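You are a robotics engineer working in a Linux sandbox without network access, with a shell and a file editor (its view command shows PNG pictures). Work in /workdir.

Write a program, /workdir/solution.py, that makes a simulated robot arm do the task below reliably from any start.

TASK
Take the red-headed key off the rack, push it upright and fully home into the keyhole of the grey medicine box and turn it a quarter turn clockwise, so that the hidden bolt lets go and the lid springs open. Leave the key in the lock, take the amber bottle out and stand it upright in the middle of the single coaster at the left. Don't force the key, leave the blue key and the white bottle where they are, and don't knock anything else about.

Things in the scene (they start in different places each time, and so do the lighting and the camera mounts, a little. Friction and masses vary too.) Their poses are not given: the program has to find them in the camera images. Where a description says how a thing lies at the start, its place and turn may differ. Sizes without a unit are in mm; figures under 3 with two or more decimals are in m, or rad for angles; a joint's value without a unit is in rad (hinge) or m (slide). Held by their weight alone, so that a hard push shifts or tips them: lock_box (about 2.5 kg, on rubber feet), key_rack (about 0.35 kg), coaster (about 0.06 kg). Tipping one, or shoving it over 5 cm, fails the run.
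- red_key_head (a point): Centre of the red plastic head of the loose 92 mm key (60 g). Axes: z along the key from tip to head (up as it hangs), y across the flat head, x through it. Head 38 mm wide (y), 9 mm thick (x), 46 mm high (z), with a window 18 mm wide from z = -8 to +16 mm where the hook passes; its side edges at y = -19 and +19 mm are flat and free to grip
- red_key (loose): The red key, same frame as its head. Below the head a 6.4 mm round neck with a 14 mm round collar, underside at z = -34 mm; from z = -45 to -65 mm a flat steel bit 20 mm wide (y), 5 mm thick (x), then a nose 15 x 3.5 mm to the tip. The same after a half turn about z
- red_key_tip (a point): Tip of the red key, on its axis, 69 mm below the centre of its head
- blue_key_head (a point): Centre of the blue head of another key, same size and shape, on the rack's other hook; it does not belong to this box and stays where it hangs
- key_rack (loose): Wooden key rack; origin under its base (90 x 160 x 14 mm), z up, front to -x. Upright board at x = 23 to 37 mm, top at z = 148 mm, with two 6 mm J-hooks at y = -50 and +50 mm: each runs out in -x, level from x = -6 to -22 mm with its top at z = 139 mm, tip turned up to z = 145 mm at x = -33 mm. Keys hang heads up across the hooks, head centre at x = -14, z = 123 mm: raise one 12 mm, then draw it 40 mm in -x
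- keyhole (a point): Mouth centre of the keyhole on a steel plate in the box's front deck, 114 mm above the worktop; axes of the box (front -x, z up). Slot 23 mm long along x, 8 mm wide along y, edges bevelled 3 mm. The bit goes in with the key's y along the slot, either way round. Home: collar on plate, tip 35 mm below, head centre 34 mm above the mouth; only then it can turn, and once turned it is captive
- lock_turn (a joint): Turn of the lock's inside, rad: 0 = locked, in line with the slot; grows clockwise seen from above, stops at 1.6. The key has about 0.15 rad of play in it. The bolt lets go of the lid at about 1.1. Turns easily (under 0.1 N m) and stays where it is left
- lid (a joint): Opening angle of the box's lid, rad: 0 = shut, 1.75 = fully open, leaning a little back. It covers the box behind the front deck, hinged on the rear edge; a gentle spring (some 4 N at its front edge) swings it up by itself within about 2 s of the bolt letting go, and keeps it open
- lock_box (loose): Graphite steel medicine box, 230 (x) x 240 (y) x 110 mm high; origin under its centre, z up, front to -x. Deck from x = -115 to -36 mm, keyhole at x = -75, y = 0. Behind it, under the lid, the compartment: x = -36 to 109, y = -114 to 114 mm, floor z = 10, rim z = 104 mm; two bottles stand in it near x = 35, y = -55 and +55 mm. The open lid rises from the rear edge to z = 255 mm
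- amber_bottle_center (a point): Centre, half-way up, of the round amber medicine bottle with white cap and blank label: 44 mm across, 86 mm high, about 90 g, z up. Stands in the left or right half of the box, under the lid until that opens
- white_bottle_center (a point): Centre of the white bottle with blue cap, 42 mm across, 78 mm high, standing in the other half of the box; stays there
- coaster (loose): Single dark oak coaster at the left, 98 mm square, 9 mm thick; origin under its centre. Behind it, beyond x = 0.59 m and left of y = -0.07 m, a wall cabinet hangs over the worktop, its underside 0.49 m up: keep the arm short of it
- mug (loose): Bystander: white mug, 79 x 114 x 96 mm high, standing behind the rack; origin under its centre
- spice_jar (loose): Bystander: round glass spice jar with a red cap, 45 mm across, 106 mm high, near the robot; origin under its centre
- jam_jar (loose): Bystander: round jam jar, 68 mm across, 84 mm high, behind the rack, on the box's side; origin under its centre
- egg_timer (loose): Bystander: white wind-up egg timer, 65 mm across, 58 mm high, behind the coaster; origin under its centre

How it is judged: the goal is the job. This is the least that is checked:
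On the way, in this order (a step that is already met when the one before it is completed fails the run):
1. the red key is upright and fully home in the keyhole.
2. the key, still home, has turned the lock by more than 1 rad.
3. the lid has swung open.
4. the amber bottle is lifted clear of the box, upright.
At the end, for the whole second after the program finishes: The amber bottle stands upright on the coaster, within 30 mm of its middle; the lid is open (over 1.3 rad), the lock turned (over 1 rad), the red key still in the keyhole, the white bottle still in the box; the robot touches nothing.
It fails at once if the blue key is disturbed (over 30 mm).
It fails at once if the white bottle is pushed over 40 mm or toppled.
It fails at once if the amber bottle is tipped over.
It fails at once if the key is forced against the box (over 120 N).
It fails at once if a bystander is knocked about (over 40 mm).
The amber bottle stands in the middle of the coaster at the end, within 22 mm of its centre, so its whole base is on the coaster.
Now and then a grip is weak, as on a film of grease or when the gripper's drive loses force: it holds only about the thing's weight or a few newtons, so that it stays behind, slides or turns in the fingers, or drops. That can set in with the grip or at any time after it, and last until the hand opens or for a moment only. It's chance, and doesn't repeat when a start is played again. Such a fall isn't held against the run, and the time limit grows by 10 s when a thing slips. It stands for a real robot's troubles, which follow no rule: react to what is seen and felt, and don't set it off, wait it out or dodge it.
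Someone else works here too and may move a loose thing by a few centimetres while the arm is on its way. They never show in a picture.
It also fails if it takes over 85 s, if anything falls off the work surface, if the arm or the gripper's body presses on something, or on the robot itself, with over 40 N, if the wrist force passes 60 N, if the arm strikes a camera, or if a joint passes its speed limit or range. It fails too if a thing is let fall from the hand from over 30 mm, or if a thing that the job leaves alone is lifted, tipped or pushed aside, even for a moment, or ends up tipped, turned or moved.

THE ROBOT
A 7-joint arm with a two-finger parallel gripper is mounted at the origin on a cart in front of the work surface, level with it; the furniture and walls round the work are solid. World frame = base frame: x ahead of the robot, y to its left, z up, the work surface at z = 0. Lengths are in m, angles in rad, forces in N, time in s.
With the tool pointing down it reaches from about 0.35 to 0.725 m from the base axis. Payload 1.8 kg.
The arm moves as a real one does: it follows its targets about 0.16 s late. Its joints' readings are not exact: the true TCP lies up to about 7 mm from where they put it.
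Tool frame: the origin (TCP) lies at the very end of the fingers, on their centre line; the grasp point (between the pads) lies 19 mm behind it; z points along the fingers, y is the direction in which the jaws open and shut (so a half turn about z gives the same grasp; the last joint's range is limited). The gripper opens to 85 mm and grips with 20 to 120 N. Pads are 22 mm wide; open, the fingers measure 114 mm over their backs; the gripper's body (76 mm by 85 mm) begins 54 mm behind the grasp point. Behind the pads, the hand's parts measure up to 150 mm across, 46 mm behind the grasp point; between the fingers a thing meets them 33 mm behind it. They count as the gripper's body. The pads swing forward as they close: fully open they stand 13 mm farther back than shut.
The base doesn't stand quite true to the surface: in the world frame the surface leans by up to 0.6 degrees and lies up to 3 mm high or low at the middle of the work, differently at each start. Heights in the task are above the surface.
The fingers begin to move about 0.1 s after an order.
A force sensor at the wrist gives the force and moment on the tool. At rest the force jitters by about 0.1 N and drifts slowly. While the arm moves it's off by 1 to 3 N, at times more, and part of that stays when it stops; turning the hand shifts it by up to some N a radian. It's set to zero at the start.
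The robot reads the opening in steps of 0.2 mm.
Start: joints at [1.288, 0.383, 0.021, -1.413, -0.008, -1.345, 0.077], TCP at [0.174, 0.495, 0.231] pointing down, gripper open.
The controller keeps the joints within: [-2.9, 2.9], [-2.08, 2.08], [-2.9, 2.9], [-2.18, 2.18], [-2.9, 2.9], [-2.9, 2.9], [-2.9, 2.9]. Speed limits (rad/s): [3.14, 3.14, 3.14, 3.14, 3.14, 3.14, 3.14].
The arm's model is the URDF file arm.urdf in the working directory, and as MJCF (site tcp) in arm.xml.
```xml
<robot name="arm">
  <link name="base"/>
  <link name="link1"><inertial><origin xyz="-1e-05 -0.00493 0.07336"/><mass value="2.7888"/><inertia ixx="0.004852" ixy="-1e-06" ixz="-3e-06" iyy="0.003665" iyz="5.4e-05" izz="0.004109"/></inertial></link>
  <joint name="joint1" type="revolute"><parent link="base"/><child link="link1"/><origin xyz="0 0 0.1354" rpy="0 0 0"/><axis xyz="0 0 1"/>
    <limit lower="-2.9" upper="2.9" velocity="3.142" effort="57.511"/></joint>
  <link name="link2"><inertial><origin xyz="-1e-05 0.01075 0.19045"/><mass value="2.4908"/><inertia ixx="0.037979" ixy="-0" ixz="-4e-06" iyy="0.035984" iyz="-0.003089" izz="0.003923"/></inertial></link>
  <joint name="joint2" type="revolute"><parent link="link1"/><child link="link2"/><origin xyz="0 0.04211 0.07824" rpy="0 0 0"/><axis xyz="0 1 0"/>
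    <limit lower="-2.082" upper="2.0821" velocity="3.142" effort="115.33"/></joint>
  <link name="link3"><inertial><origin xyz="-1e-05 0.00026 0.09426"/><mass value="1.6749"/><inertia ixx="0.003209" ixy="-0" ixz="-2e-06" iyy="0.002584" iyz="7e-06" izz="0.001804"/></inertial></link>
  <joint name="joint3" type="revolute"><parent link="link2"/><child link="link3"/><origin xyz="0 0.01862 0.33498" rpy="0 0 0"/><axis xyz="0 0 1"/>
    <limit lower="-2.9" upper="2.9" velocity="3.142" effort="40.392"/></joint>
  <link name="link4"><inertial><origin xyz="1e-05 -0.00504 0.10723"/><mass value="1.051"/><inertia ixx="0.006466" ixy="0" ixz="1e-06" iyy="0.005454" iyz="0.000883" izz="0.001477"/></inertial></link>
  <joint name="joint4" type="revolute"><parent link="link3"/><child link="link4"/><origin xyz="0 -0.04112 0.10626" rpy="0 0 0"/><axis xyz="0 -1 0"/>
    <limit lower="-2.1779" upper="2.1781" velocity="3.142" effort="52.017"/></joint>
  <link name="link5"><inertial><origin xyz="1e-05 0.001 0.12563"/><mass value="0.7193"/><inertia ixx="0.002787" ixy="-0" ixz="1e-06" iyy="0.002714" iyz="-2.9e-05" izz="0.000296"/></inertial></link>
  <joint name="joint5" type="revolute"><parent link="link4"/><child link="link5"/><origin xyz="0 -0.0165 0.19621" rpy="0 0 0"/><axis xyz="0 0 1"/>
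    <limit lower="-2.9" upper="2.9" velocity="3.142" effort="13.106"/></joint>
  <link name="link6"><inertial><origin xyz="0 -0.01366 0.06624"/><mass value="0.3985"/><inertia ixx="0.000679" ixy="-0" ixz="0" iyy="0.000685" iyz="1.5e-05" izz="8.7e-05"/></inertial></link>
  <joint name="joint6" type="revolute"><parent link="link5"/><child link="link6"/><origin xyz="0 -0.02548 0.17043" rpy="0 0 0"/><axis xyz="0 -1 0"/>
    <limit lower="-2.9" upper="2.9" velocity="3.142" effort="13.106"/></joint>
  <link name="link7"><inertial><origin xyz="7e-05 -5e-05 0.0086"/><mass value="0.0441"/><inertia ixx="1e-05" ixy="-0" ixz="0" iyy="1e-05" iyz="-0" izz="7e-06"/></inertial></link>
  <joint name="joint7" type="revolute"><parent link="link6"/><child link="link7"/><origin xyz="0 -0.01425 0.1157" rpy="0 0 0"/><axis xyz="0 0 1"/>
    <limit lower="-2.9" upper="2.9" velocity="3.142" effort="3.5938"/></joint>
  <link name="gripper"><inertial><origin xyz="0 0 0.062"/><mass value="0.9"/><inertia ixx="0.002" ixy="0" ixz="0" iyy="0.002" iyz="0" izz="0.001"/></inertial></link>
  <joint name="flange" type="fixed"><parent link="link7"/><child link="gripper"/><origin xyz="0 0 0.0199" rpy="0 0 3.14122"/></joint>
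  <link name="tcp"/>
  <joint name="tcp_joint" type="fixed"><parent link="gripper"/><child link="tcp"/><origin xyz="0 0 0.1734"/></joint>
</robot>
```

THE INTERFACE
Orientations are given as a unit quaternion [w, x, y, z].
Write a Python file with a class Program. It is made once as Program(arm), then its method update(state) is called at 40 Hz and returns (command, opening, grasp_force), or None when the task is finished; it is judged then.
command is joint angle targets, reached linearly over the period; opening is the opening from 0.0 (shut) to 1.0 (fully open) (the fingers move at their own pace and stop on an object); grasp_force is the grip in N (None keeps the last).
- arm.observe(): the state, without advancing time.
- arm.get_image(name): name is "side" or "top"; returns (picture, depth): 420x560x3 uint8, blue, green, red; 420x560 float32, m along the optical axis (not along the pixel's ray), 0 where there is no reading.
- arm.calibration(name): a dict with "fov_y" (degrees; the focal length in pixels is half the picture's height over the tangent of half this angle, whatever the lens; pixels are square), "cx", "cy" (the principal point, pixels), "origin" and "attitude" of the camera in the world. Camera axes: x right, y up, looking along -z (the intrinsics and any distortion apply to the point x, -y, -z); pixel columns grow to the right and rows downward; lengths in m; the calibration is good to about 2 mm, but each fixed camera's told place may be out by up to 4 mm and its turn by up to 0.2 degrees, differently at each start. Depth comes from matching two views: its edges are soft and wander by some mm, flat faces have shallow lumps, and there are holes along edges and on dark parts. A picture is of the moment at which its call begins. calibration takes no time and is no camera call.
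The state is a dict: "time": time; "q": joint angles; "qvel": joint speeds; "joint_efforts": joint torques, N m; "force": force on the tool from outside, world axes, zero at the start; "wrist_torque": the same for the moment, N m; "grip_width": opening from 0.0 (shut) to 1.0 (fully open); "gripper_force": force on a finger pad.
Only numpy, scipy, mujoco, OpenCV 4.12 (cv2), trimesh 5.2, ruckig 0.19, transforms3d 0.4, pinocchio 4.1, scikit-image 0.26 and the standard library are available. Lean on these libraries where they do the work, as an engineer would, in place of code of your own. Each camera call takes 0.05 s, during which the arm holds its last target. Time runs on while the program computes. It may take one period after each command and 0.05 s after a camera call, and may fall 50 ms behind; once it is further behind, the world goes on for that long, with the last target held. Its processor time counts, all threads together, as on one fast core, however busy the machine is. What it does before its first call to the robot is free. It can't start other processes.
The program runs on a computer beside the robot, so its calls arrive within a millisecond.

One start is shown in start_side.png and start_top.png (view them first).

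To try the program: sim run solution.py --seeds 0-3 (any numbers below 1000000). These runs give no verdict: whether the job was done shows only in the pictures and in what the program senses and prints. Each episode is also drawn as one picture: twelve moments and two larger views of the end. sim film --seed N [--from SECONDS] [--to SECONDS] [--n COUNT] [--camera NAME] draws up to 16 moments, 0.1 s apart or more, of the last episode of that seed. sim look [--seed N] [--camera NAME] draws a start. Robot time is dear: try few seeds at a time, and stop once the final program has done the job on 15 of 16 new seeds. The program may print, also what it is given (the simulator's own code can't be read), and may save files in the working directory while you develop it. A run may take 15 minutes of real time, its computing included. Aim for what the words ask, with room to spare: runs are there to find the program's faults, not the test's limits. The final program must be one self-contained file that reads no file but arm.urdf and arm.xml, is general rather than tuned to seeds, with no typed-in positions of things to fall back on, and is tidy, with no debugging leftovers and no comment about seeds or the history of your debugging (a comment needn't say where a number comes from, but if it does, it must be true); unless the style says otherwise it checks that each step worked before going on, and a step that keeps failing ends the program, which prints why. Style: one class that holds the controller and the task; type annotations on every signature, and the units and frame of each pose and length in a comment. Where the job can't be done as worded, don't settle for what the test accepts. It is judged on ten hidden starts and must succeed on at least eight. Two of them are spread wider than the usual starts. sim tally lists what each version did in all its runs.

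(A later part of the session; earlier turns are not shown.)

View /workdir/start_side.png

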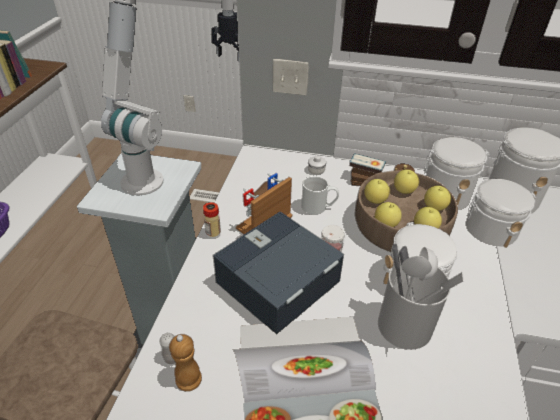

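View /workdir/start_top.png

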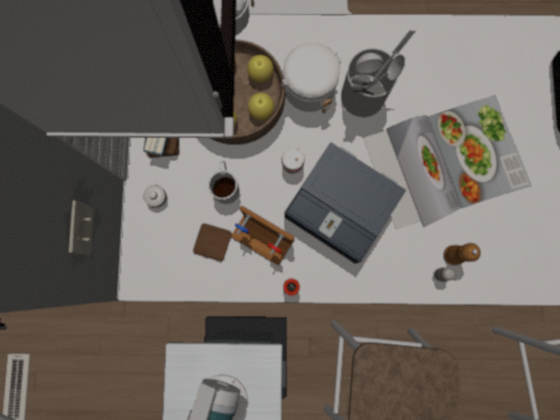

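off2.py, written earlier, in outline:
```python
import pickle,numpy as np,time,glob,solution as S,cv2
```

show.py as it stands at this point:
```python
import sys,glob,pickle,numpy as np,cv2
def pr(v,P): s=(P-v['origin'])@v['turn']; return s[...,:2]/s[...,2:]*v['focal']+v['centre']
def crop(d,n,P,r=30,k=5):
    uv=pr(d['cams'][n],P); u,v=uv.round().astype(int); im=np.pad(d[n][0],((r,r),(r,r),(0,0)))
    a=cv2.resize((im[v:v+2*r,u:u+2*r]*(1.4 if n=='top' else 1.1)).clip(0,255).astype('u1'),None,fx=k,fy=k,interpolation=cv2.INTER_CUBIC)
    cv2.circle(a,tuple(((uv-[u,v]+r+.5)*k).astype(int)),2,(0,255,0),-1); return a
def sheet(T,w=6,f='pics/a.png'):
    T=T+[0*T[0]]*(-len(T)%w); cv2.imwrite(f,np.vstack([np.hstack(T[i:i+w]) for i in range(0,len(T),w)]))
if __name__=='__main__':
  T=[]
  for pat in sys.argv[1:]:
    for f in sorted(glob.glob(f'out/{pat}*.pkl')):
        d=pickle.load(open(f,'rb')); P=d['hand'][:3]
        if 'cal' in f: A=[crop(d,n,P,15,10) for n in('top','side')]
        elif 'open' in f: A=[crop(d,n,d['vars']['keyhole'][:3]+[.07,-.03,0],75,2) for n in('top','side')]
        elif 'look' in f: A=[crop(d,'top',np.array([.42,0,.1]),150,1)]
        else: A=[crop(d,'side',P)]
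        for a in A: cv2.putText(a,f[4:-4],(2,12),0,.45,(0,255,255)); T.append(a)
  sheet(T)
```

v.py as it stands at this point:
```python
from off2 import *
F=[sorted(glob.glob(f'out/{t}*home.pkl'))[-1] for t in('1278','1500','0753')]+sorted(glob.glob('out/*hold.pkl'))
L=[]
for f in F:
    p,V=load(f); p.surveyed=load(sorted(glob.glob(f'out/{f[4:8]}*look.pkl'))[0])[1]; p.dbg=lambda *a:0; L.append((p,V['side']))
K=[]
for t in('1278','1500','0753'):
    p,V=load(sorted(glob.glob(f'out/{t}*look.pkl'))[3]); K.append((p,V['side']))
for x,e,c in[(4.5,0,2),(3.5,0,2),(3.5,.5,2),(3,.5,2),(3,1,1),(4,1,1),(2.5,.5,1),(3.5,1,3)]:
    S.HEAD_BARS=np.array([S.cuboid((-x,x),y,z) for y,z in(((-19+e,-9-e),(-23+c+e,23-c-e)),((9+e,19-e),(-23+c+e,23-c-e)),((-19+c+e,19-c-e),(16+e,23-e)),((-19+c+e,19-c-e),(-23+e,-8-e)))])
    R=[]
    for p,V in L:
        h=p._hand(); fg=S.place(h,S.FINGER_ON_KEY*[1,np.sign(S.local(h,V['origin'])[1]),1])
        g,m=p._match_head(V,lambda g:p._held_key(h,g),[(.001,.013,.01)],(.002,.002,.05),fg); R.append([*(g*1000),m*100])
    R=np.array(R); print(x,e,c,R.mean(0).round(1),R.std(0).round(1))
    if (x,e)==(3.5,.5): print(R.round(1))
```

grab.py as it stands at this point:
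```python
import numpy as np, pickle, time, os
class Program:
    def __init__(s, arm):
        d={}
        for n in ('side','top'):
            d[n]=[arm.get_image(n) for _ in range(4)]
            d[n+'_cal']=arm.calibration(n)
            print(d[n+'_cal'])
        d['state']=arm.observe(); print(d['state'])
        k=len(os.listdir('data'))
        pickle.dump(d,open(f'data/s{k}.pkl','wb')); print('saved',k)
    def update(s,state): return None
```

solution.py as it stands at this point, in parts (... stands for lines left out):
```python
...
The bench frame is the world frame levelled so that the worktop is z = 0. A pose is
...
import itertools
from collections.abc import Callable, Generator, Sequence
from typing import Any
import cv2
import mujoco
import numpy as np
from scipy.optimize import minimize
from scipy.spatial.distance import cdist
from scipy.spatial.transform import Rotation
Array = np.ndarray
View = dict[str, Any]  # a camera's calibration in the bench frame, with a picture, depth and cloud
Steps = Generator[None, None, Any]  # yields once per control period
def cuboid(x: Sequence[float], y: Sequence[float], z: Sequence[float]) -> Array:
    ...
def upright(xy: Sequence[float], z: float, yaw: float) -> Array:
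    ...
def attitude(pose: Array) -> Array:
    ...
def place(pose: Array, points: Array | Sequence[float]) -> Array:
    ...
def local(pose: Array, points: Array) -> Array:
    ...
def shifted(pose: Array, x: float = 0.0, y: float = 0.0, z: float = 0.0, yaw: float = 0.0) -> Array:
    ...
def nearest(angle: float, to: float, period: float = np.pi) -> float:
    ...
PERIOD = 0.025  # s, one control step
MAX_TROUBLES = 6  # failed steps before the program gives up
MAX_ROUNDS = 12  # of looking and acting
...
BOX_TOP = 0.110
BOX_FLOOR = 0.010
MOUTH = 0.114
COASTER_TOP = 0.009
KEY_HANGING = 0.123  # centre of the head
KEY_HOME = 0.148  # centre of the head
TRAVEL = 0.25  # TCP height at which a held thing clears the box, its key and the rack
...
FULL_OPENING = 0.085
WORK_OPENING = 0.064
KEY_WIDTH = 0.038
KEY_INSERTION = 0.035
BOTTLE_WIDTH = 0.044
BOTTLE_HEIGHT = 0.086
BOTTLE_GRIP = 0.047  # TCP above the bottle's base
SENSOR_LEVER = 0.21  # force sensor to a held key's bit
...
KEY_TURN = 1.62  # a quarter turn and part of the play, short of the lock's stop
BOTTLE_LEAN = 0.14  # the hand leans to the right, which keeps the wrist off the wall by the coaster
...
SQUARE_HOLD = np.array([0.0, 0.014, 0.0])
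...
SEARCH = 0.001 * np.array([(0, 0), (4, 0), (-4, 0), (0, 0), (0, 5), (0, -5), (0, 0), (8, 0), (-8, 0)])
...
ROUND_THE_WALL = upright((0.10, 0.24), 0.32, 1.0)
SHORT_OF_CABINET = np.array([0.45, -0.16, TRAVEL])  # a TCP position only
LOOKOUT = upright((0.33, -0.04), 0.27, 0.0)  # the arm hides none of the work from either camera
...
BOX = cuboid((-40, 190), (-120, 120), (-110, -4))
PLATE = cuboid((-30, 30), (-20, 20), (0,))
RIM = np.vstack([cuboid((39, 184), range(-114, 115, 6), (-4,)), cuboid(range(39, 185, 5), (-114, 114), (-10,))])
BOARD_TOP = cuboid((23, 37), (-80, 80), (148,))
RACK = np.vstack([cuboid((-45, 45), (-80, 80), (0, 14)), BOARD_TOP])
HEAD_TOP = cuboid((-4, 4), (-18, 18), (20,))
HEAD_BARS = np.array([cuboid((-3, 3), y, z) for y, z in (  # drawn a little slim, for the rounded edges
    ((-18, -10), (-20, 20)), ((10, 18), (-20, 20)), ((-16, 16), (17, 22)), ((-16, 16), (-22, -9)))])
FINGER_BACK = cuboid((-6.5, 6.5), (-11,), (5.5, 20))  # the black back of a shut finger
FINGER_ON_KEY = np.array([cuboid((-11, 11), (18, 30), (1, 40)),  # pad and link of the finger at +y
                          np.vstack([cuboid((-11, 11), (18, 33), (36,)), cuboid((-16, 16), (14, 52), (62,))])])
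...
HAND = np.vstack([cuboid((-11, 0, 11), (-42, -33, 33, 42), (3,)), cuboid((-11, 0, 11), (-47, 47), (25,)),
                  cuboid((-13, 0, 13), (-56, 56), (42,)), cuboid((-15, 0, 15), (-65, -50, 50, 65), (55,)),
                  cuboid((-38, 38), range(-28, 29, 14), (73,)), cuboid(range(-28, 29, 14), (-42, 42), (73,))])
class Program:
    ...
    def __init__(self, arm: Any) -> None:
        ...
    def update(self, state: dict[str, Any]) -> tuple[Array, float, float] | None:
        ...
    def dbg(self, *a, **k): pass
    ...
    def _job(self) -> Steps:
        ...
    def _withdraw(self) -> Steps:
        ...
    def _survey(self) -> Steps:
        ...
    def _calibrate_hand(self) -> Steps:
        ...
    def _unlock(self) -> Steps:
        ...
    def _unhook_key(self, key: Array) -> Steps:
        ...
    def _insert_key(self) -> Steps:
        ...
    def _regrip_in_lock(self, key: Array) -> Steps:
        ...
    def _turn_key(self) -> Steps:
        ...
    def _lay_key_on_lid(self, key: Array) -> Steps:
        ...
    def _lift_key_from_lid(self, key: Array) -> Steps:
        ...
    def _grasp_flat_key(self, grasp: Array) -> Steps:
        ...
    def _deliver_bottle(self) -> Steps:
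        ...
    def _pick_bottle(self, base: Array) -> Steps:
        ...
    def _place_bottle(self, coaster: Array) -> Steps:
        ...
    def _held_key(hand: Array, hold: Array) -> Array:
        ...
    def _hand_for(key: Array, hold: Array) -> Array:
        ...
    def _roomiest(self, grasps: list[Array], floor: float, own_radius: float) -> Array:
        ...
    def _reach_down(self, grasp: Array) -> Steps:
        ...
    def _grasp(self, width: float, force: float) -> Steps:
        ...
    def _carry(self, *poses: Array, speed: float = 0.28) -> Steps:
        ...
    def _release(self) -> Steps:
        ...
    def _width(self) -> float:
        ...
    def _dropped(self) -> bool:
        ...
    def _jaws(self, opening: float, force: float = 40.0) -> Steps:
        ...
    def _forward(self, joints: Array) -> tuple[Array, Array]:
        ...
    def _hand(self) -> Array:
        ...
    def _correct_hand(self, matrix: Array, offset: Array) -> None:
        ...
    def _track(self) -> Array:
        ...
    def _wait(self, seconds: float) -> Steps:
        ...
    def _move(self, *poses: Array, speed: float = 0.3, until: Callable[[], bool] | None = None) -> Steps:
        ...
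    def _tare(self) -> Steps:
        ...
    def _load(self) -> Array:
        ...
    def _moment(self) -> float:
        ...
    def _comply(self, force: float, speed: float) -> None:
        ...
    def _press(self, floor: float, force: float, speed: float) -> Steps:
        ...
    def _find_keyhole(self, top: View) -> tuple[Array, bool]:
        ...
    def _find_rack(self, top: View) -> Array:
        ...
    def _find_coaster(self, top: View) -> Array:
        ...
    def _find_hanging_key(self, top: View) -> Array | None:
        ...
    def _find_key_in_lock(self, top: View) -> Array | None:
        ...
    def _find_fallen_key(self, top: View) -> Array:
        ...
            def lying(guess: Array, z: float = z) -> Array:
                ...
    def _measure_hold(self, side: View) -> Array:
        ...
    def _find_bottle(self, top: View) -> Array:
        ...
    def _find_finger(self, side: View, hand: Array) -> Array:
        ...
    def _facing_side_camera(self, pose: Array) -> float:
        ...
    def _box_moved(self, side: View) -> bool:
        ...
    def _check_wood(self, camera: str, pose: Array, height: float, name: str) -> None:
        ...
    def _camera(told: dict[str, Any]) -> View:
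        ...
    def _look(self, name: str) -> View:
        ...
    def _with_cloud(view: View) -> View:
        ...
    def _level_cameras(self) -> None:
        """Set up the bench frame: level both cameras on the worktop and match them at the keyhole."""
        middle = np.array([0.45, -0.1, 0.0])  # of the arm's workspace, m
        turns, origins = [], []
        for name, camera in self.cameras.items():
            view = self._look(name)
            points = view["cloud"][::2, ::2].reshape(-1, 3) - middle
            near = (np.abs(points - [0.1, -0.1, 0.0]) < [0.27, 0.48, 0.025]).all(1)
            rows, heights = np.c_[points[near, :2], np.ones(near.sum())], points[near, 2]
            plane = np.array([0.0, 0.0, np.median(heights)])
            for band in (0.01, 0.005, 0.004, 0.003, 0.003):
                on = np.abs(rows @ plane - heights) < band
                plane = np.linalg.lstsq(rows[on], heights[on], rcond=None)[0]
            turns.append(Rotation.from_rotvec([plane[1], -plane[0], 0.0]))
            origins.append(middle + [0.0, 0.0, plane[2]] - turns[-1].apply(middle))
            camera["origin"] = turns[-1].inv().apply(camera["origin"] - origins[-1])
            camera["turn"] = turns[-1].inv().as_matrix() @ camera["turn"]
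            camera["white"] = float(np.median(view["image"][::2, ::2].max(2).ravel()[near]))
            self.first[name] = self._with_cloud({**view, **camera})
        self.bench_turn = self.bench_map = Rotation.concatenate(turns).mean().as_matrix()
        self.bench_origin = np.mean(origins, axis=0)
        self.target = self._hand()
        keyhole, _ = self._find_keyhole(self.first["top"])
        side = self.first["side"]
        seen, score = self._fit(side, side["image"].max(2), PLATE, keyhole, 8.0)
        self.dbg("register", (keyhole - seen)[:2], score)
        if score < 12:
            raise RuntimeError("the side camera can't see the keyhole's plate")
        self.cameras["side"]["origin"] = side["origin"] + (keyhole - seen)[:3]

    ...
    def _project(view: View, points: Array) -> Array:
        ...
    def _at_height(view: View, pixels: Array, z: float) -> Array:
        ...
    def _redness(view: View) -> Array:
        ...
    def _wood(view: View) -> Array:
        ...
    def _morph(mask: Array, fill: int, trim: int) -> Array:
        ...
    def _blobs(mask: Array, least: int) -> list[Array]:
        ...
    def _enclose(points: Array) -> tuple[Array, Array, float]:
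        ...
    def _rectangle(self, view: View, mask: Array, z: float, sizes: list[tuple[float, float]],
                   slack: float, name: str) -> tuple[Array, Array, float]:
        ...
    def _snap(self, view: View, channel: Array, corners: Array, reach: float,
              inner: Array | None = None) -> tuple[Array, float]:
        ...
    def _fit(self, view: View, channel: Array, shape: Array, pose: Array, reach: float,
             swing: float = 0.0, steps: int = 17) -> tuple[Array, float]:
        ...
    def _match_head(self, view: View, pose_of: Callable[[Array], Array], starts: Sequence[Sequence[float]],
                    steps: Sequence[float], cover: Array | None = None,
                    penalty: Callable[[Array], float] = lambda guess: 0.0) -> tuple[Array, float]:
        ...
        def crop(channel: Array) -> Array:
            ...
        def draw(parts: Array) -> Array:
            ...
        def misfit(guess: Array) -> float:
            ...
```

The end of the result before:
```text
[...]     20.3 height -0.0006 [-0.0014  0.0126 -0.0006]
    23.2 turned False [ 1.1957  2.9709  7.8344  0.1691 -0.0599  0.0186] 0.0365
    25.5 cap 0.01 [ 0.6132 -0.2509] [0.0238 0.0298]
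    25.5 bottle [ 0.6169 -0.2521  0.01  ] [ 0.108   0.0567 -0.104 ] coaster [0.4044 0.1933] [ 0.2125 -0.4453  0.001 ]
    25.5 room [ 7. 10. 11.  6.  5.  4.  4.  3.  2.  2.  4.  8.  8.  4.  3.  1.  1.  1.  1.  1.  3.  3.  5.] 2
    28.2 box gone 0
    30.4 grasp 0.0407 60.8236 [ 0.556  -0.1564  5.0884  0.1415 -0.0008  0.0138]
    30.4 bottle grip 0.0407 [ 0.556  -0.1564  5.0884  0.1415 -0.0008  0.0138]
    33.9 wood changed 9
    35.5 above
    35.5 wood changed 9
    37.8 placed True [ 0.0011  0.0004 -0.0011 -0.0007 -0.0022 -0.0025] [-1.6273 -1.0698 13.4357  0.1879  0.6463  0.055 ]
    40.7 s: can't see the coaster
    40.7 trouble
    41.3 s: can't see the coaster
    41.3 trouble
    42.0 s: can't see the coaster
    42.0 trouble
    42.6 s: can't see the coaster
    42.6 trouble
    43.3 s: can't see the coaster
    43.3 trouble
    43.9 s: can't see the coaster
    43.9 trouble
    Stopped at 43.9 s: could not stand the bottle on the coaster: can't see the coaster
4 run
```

```bash
cd /workdir; cat > v.py <<'E'
from off2 import *
from show import sheet
T=[]
def tile(V,P,pts,r=14,k=10,g=1):
    u,v=S.Program._project(V,P).round().astype(int); a=cv2.resize((V['image'][v-r:v+r,u-r:u+r]*g).clip(0,255).astype('u1'),(280,280),interpolation=cv2.INTER_CUBIC); k=140/r
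    for Q,c in pts:
        for q in S.Program._project(V,Q.reshape(-1,3)): cv2.circle(a,tuple(((q-[u,v]+r+.5)*k).astype(int)),2,c,-1)
    return a
if __name__=='__main__':
  for f in sorted(glob.glob('out/7034*pkl')):
    p,V=load(f); h=p._hand(); p.dbg=lambda *a:0; s=V['side']
    if 'cal' in f:
        x=p._find_finger(s,h); h2=h.copy(); h2[:3]=x; T.append(tile(s,h[:3],[(S.place(h2,S.FINGER_BACK),(0,255,0))]))
    if 'home' in f or '00_look' in f: T.append(tile(s,p.keyhole[:3]+[0,0,.02],[(S.place(p.keyhole,S.PLATE),(0,255,0)),(p.keyhole[:3],(0,255,0)),(h[:3],(0,255,255)),(S.place(h,[0,0,-.055]),(255,255,0))],22,g=1.4)); print(f,S.local(p.keyhole,h[:3]))
    if '00_look' in f:
        k=p._find_hanging_key(V['top']); T.append(tile(V['top'],k[:3],[(S.place(k,S.HEAD_TOP),(0,255,0))],g=1.4)); T.append(tile(s,k[:3],[(S.place(k,S.HEAD_BARS),(0,255,0))]))
        T.append(tile(V['top'],p.keyhole[:3],[(S.place(p.keyhole,S.PLATE),(0,255,0))],20))
  for t in('7034','1130'):
    p,V=load(sorted(glob.glob(f'out/{t}*look.pkl'))[-1]); T.append(tile(V['top'],np.array([.43,.18,0]),[],45,g=1.4))
  sheet(T)
E
python3 v.py
```

View /workdir/pics/a.png

```text
out/7034_00_look.pkl [-0.1145  0.2956  0.1563]
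out/7034_04_home.pkl [-0.0007 -0.0051  0.05  ]
out/7034_06_home.pkl [ 0.0005 -0.0001  0.0534]
out/7034_08_home.pkl [ 0.0008 -0.0089  0.0554]
out/7034_12_home.pkl [-0.0008 -0.0043  0.0501]
out/7034_14_home.pkl [-0.0046 -0.0034  0.0203]
```

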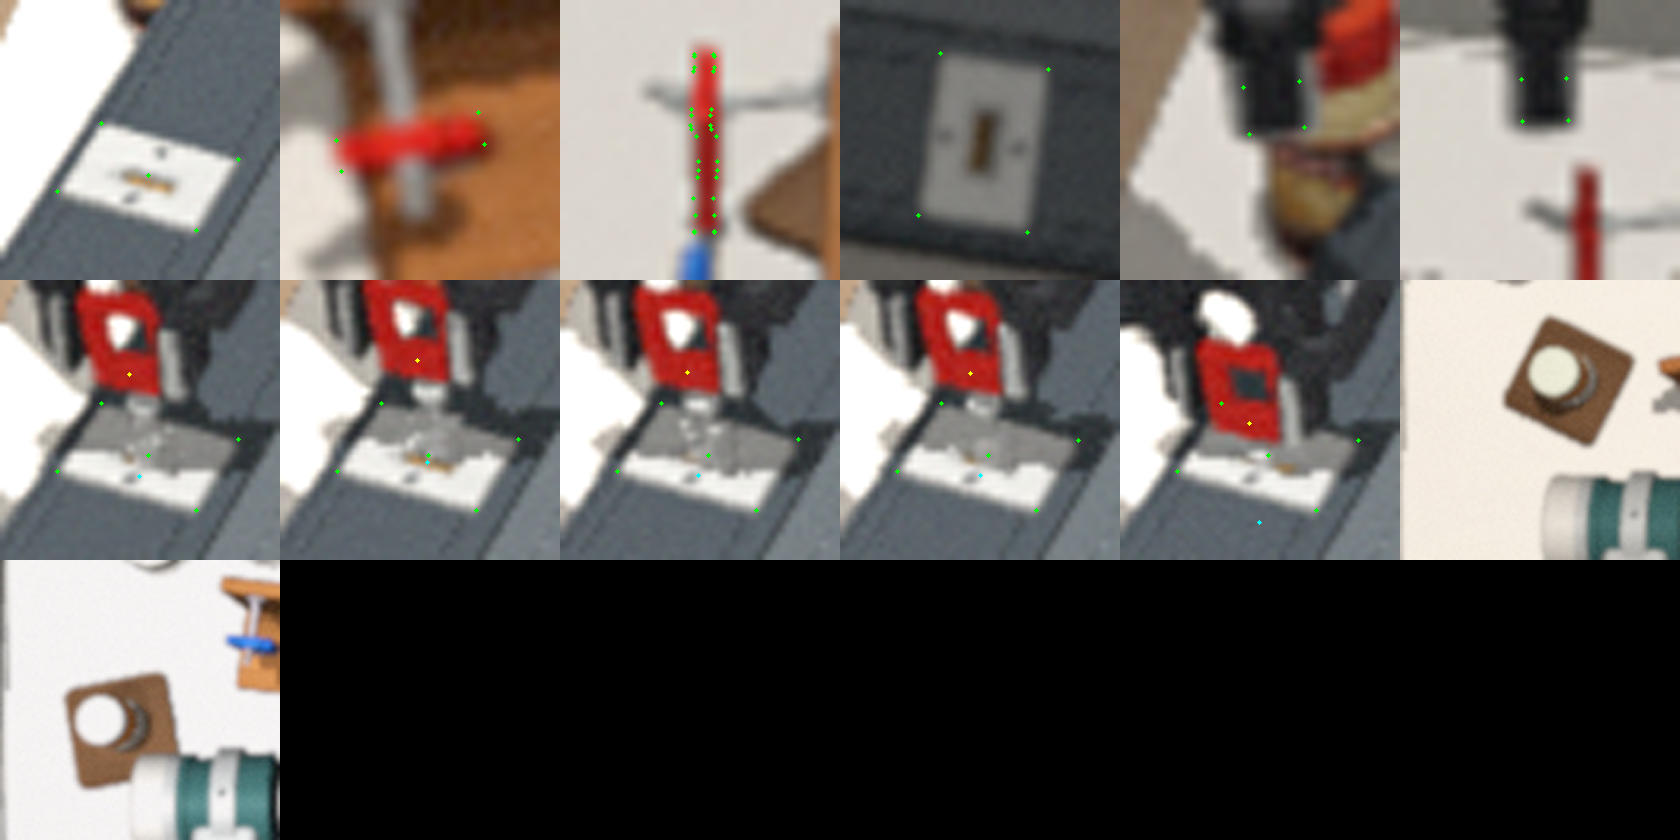

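```bash
cd /workdir; cat > v2.py <<'E'
from v import *
T=[]
ring=lambda r,z:np.array([(r*np.cos(a),r*np.sin(a),z) for a in np.arange(24)*np.pi/12])
for t in('7034','1500','0753','1130'):
    F=sorted(glob.glob(f'out/{t}*cal.pkl')); p,V=load(F[1]); p.dbg=lambda *a:0; h=p._hand(); h[:3]=p._find_finger(V['side'],h)
    T.append(tile(V['top'],S.place(h,[0,0,.1]),[(S.place(h,ring(.0375,.15)),(0,255,0)),(S.place(h,S.cuboid((-7,7),(-52,),(95,))),(0,255,255))],35,g=2))
    p,V=load(F[0]); p.dbg=lambda *a:0; h=p._hand(); h[:3]=p._find_finger(V['side'],h)
    T.append(tile(V['top'],S.place(h,[0,0,.1]),[(S.place(h,ring(.0375,.15)),(0,255,0))],35,g=2))
    p,V=load(sorted(glob.glob(f'out/{t}*look.pkl'))[-1]); h=p._hand()
    T.append(tile(V['top'],S.place(h,[0,0,.1]),[(S.place(h,ring(.0375,.15)),(0,255,0)),(S.place(h,S.cuboid((-7,7),(-65,),(55,))),(0,255,255))],35,g=2))
T=[cv2.resize(t,None,fx=1.7,fy=1.7) for t in T]
sheet(T,3)
E
python3 v2.py
```

View /workdir/pics/a.png

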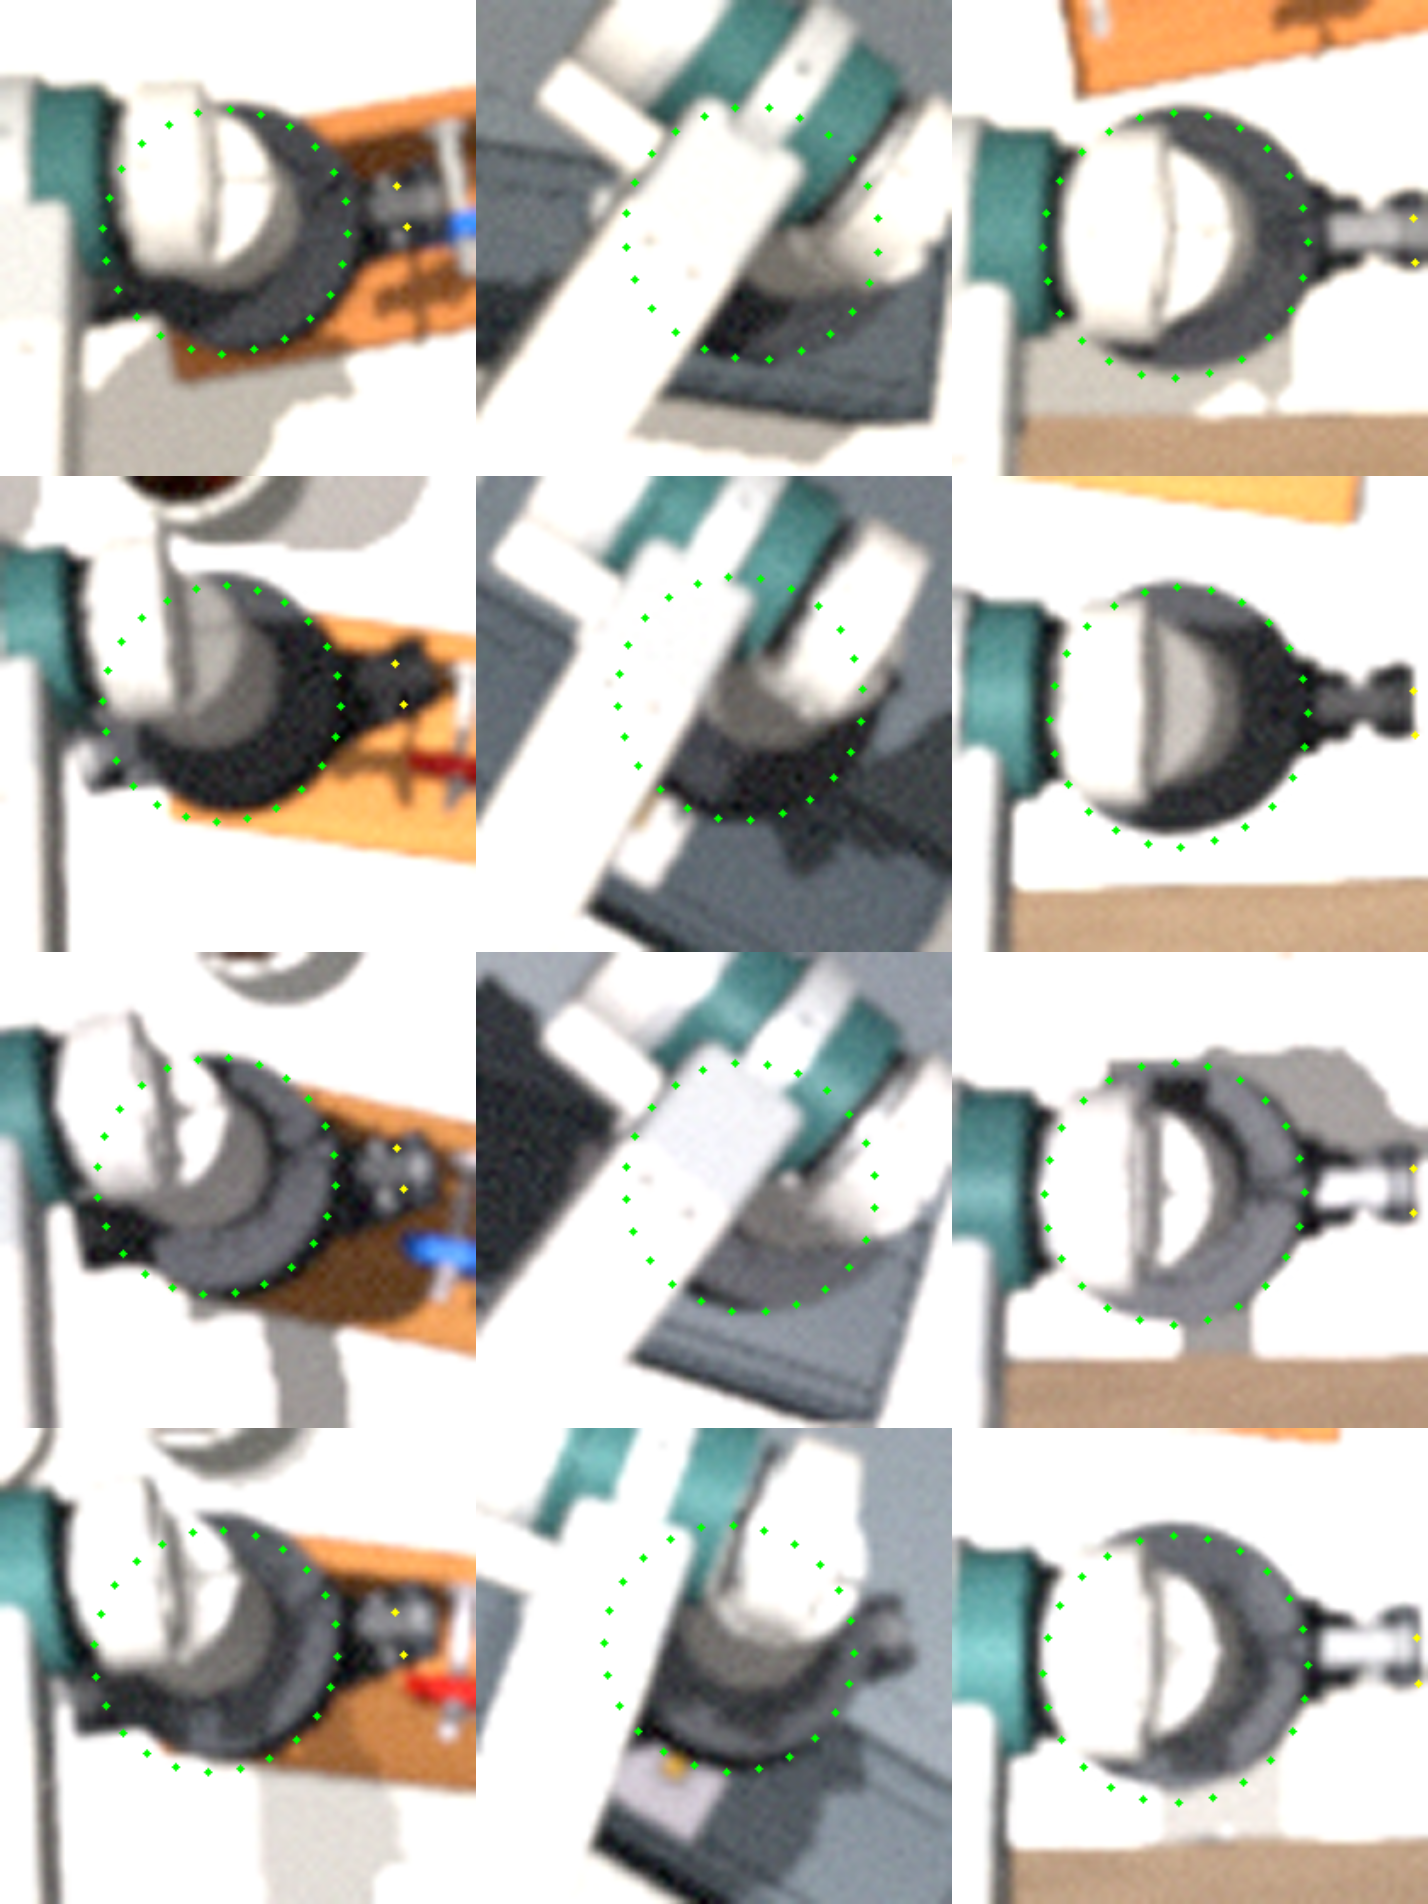

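```bash
cd /workdir; cat > v2.py <<'E'
import pickle,numpy as np,re,types
np.set_printoptions(precision=1, suppress=True, linewidth=200)
src=open('solution.py').read()
class A:
    def __init__(s,d): s.d=d; s.i=0
    def observe(s): return s.d['state']
    def calibration(s,n): return s.d[n+'_cal']
    def get_image(s,n): s.i+=1; return s.d[n][s.i%4]
old='near = (np.abs(points - [0.1, -0.1, 0.0]) < [0.27, 0.48, 0.025]).all(1)'
for name,new in [('cur',old),('nopaper',old+' & ~((points[:,0]>0)&(points[:,1]<-.2))'),('left',old+' & (points[:,1]>-.25)'),('front','near = (np.abs(points - [-0.0, -0.1, 0.0]) < [0.16, 0.48, 0.025]).all(1)'),('big','near = (np.abs(points - [0.2, -0.25, 0.0]) < [0.37, 0.65, 0.025]).all(1)')]:
    S=types.ModuleType('S'); exec(src.replace(old,new),S.__dict__); print(name)
    for k in range(6):
        p=S.Program(A(pickle.load(open(f'data/s{k}.pkl','rb')))); p._level_cameras(); t=p._look('top'); s=p._look('side'); p.rack=p._find_rack(t); key=p._find_hanging_key(t); kh=p._find_keyhole(t)[0]
        H=S.cuboid((-3.5,3.5),(-18,18),(-10,22)); sh,sc=p._snap(s,np.minimum(p._redness(s),90),S.place(key,H),3,H[:,2]<0); top=key[:3]+[0,0,.02]
        d=p._at_height(s,p._project(s,top)+sh,top[2])-top
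        hs=[]
        for v in(t,s):
            c=v['cloud']; m=(np.abs(S.local(kh,c)-[.09,0,-.004])<[.07,.09,.008]).all(2); hs.append(np.median(c[m][:,2])*1000-110)
            m=(np.abs(c-[.42,.1,0])<[.13,.17,.005]).all(2); hs.append(np.median(c[m][:,2])*1000)
        print('  ',k,d[:2]*1000,round(sc),np.array(hs),p.bench_turn[2,:2]*1000)
E
python3 v2.py
```

```text
cur
   0 [-0.2 -0.5] 52 [0.9 0.3 1.2 0.5] [5.8 8.5]
   1 [-1.2  1.4] 55 [1.1 0.3 0.6 0.7] [0.8 5.2]
   2 [0.8 0.7] 81 [0.8 0.1 1.  0.6] [-7.2 -1.2]
   3 [1.6 3.8] 62 [0.9 0.4 1.2 0.3] [11.7 -1. ]
   4 [-1.2  1.5] 58 [0.6 0.5 0.9 0.8] [2.  7.7]
   5 [-1.5  1.7] 52 [0.9 0.2 0.1 0.5] [-5.1 -1.8]
nopaper
   0 [-0.  -1.5] 51 [ 1.4  0.   2.  -0.3] [ 2.3 10.4]
   1 [-1.   0.4] 56 [ 1.9 -0.1  1.1  0.2] [-2.   6.9]
   2 [ 1.  -0.3] 80 [ 1.5 -0.2  1.5 -0.1] [-10.6   0.8]
   3 [2.  3.3] 62 [ 1.5  0.2  1.4 -0.2] [9.8 0.3]
   4 [-0.8  1. ] 58 [1.1 0.3 1.1 0.2] [-0.   9.3]
   5 [-1.4  1.2] 52 [ 1.6 -0.   0.8 -0.1] [-8.3 -0.3]
left
   0 [-0.1 -1. ] 51 [ 1.7  0.   1.6 -0.3] [ 2.2 10.4]
   1 [-1.   0.4] 56 [ 1.7 -0.   0.8  0.2] [-2.3  6.3]
   2 [ 0.7 -0.4] 81 [ 1.4 -0.1  1.4 -0.1] [-10.4   0.7]
   3 [2.1 2.7] 62 [ 1.6  0.2  1.5 -0.2] [10.   0.6]
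   4 [-0.5  1. ] 58 [0.8 0.2 1.4 0.3] [-0.2  9.4]
   5 [-1.4  1.2] 52 [ 1.3 -0.   0.9 -0.2] [-8.2 -0.4]
front
   0 [ 0.3 -1.5] 52 [ 1.1  0.   0.4 -0.2] [8.2 9.9]
   1 [-0.8  0.9] 56 [1.8 0.  0.5 0. ] [0.  6.8]
   2 [0.6 0.1] 80 [ 1.3 -0.1  1.4 -0. ] [-9.8  0.5]
   3 [2.  3.3] 62 [ 1.3  0.2  1.2 -0.2] [11.2  0.2]
   4 [-0.8  1. ] 58 [0.9 0.3 0.6 0.1] [1.7 9. ]
   5 [-1.5  1.7] 52 [ 1.2  0.   0.  -0.1] [-5.5 -0.5]
big
   0 [-0.4 -1.1] 51 [ 1.   0.2  1.5 -0.1] [4.1 9.5]
   1 [-0.8  0.9] 56 [ 1.6 -0.1  0.9  0.2] [-1.5  6.5]
   2 [ 1.  -0.4] 81 [ 1.1  0.   1.3 -0. ] [-8.7  0.2]
   3 [1.7 3.2] 62 [ 1.   0.3  1.3 -0.5] [ 9.7 -0.1]
   4 [-1.2  1.5] 58 [ 0.8  0.3  1.  -0.2] [-0.5  9.3]
   5 [-1.5  1.7] 53 [ 1.3 -0.   0.5 -0.2] [-7.4 -0.5]
```

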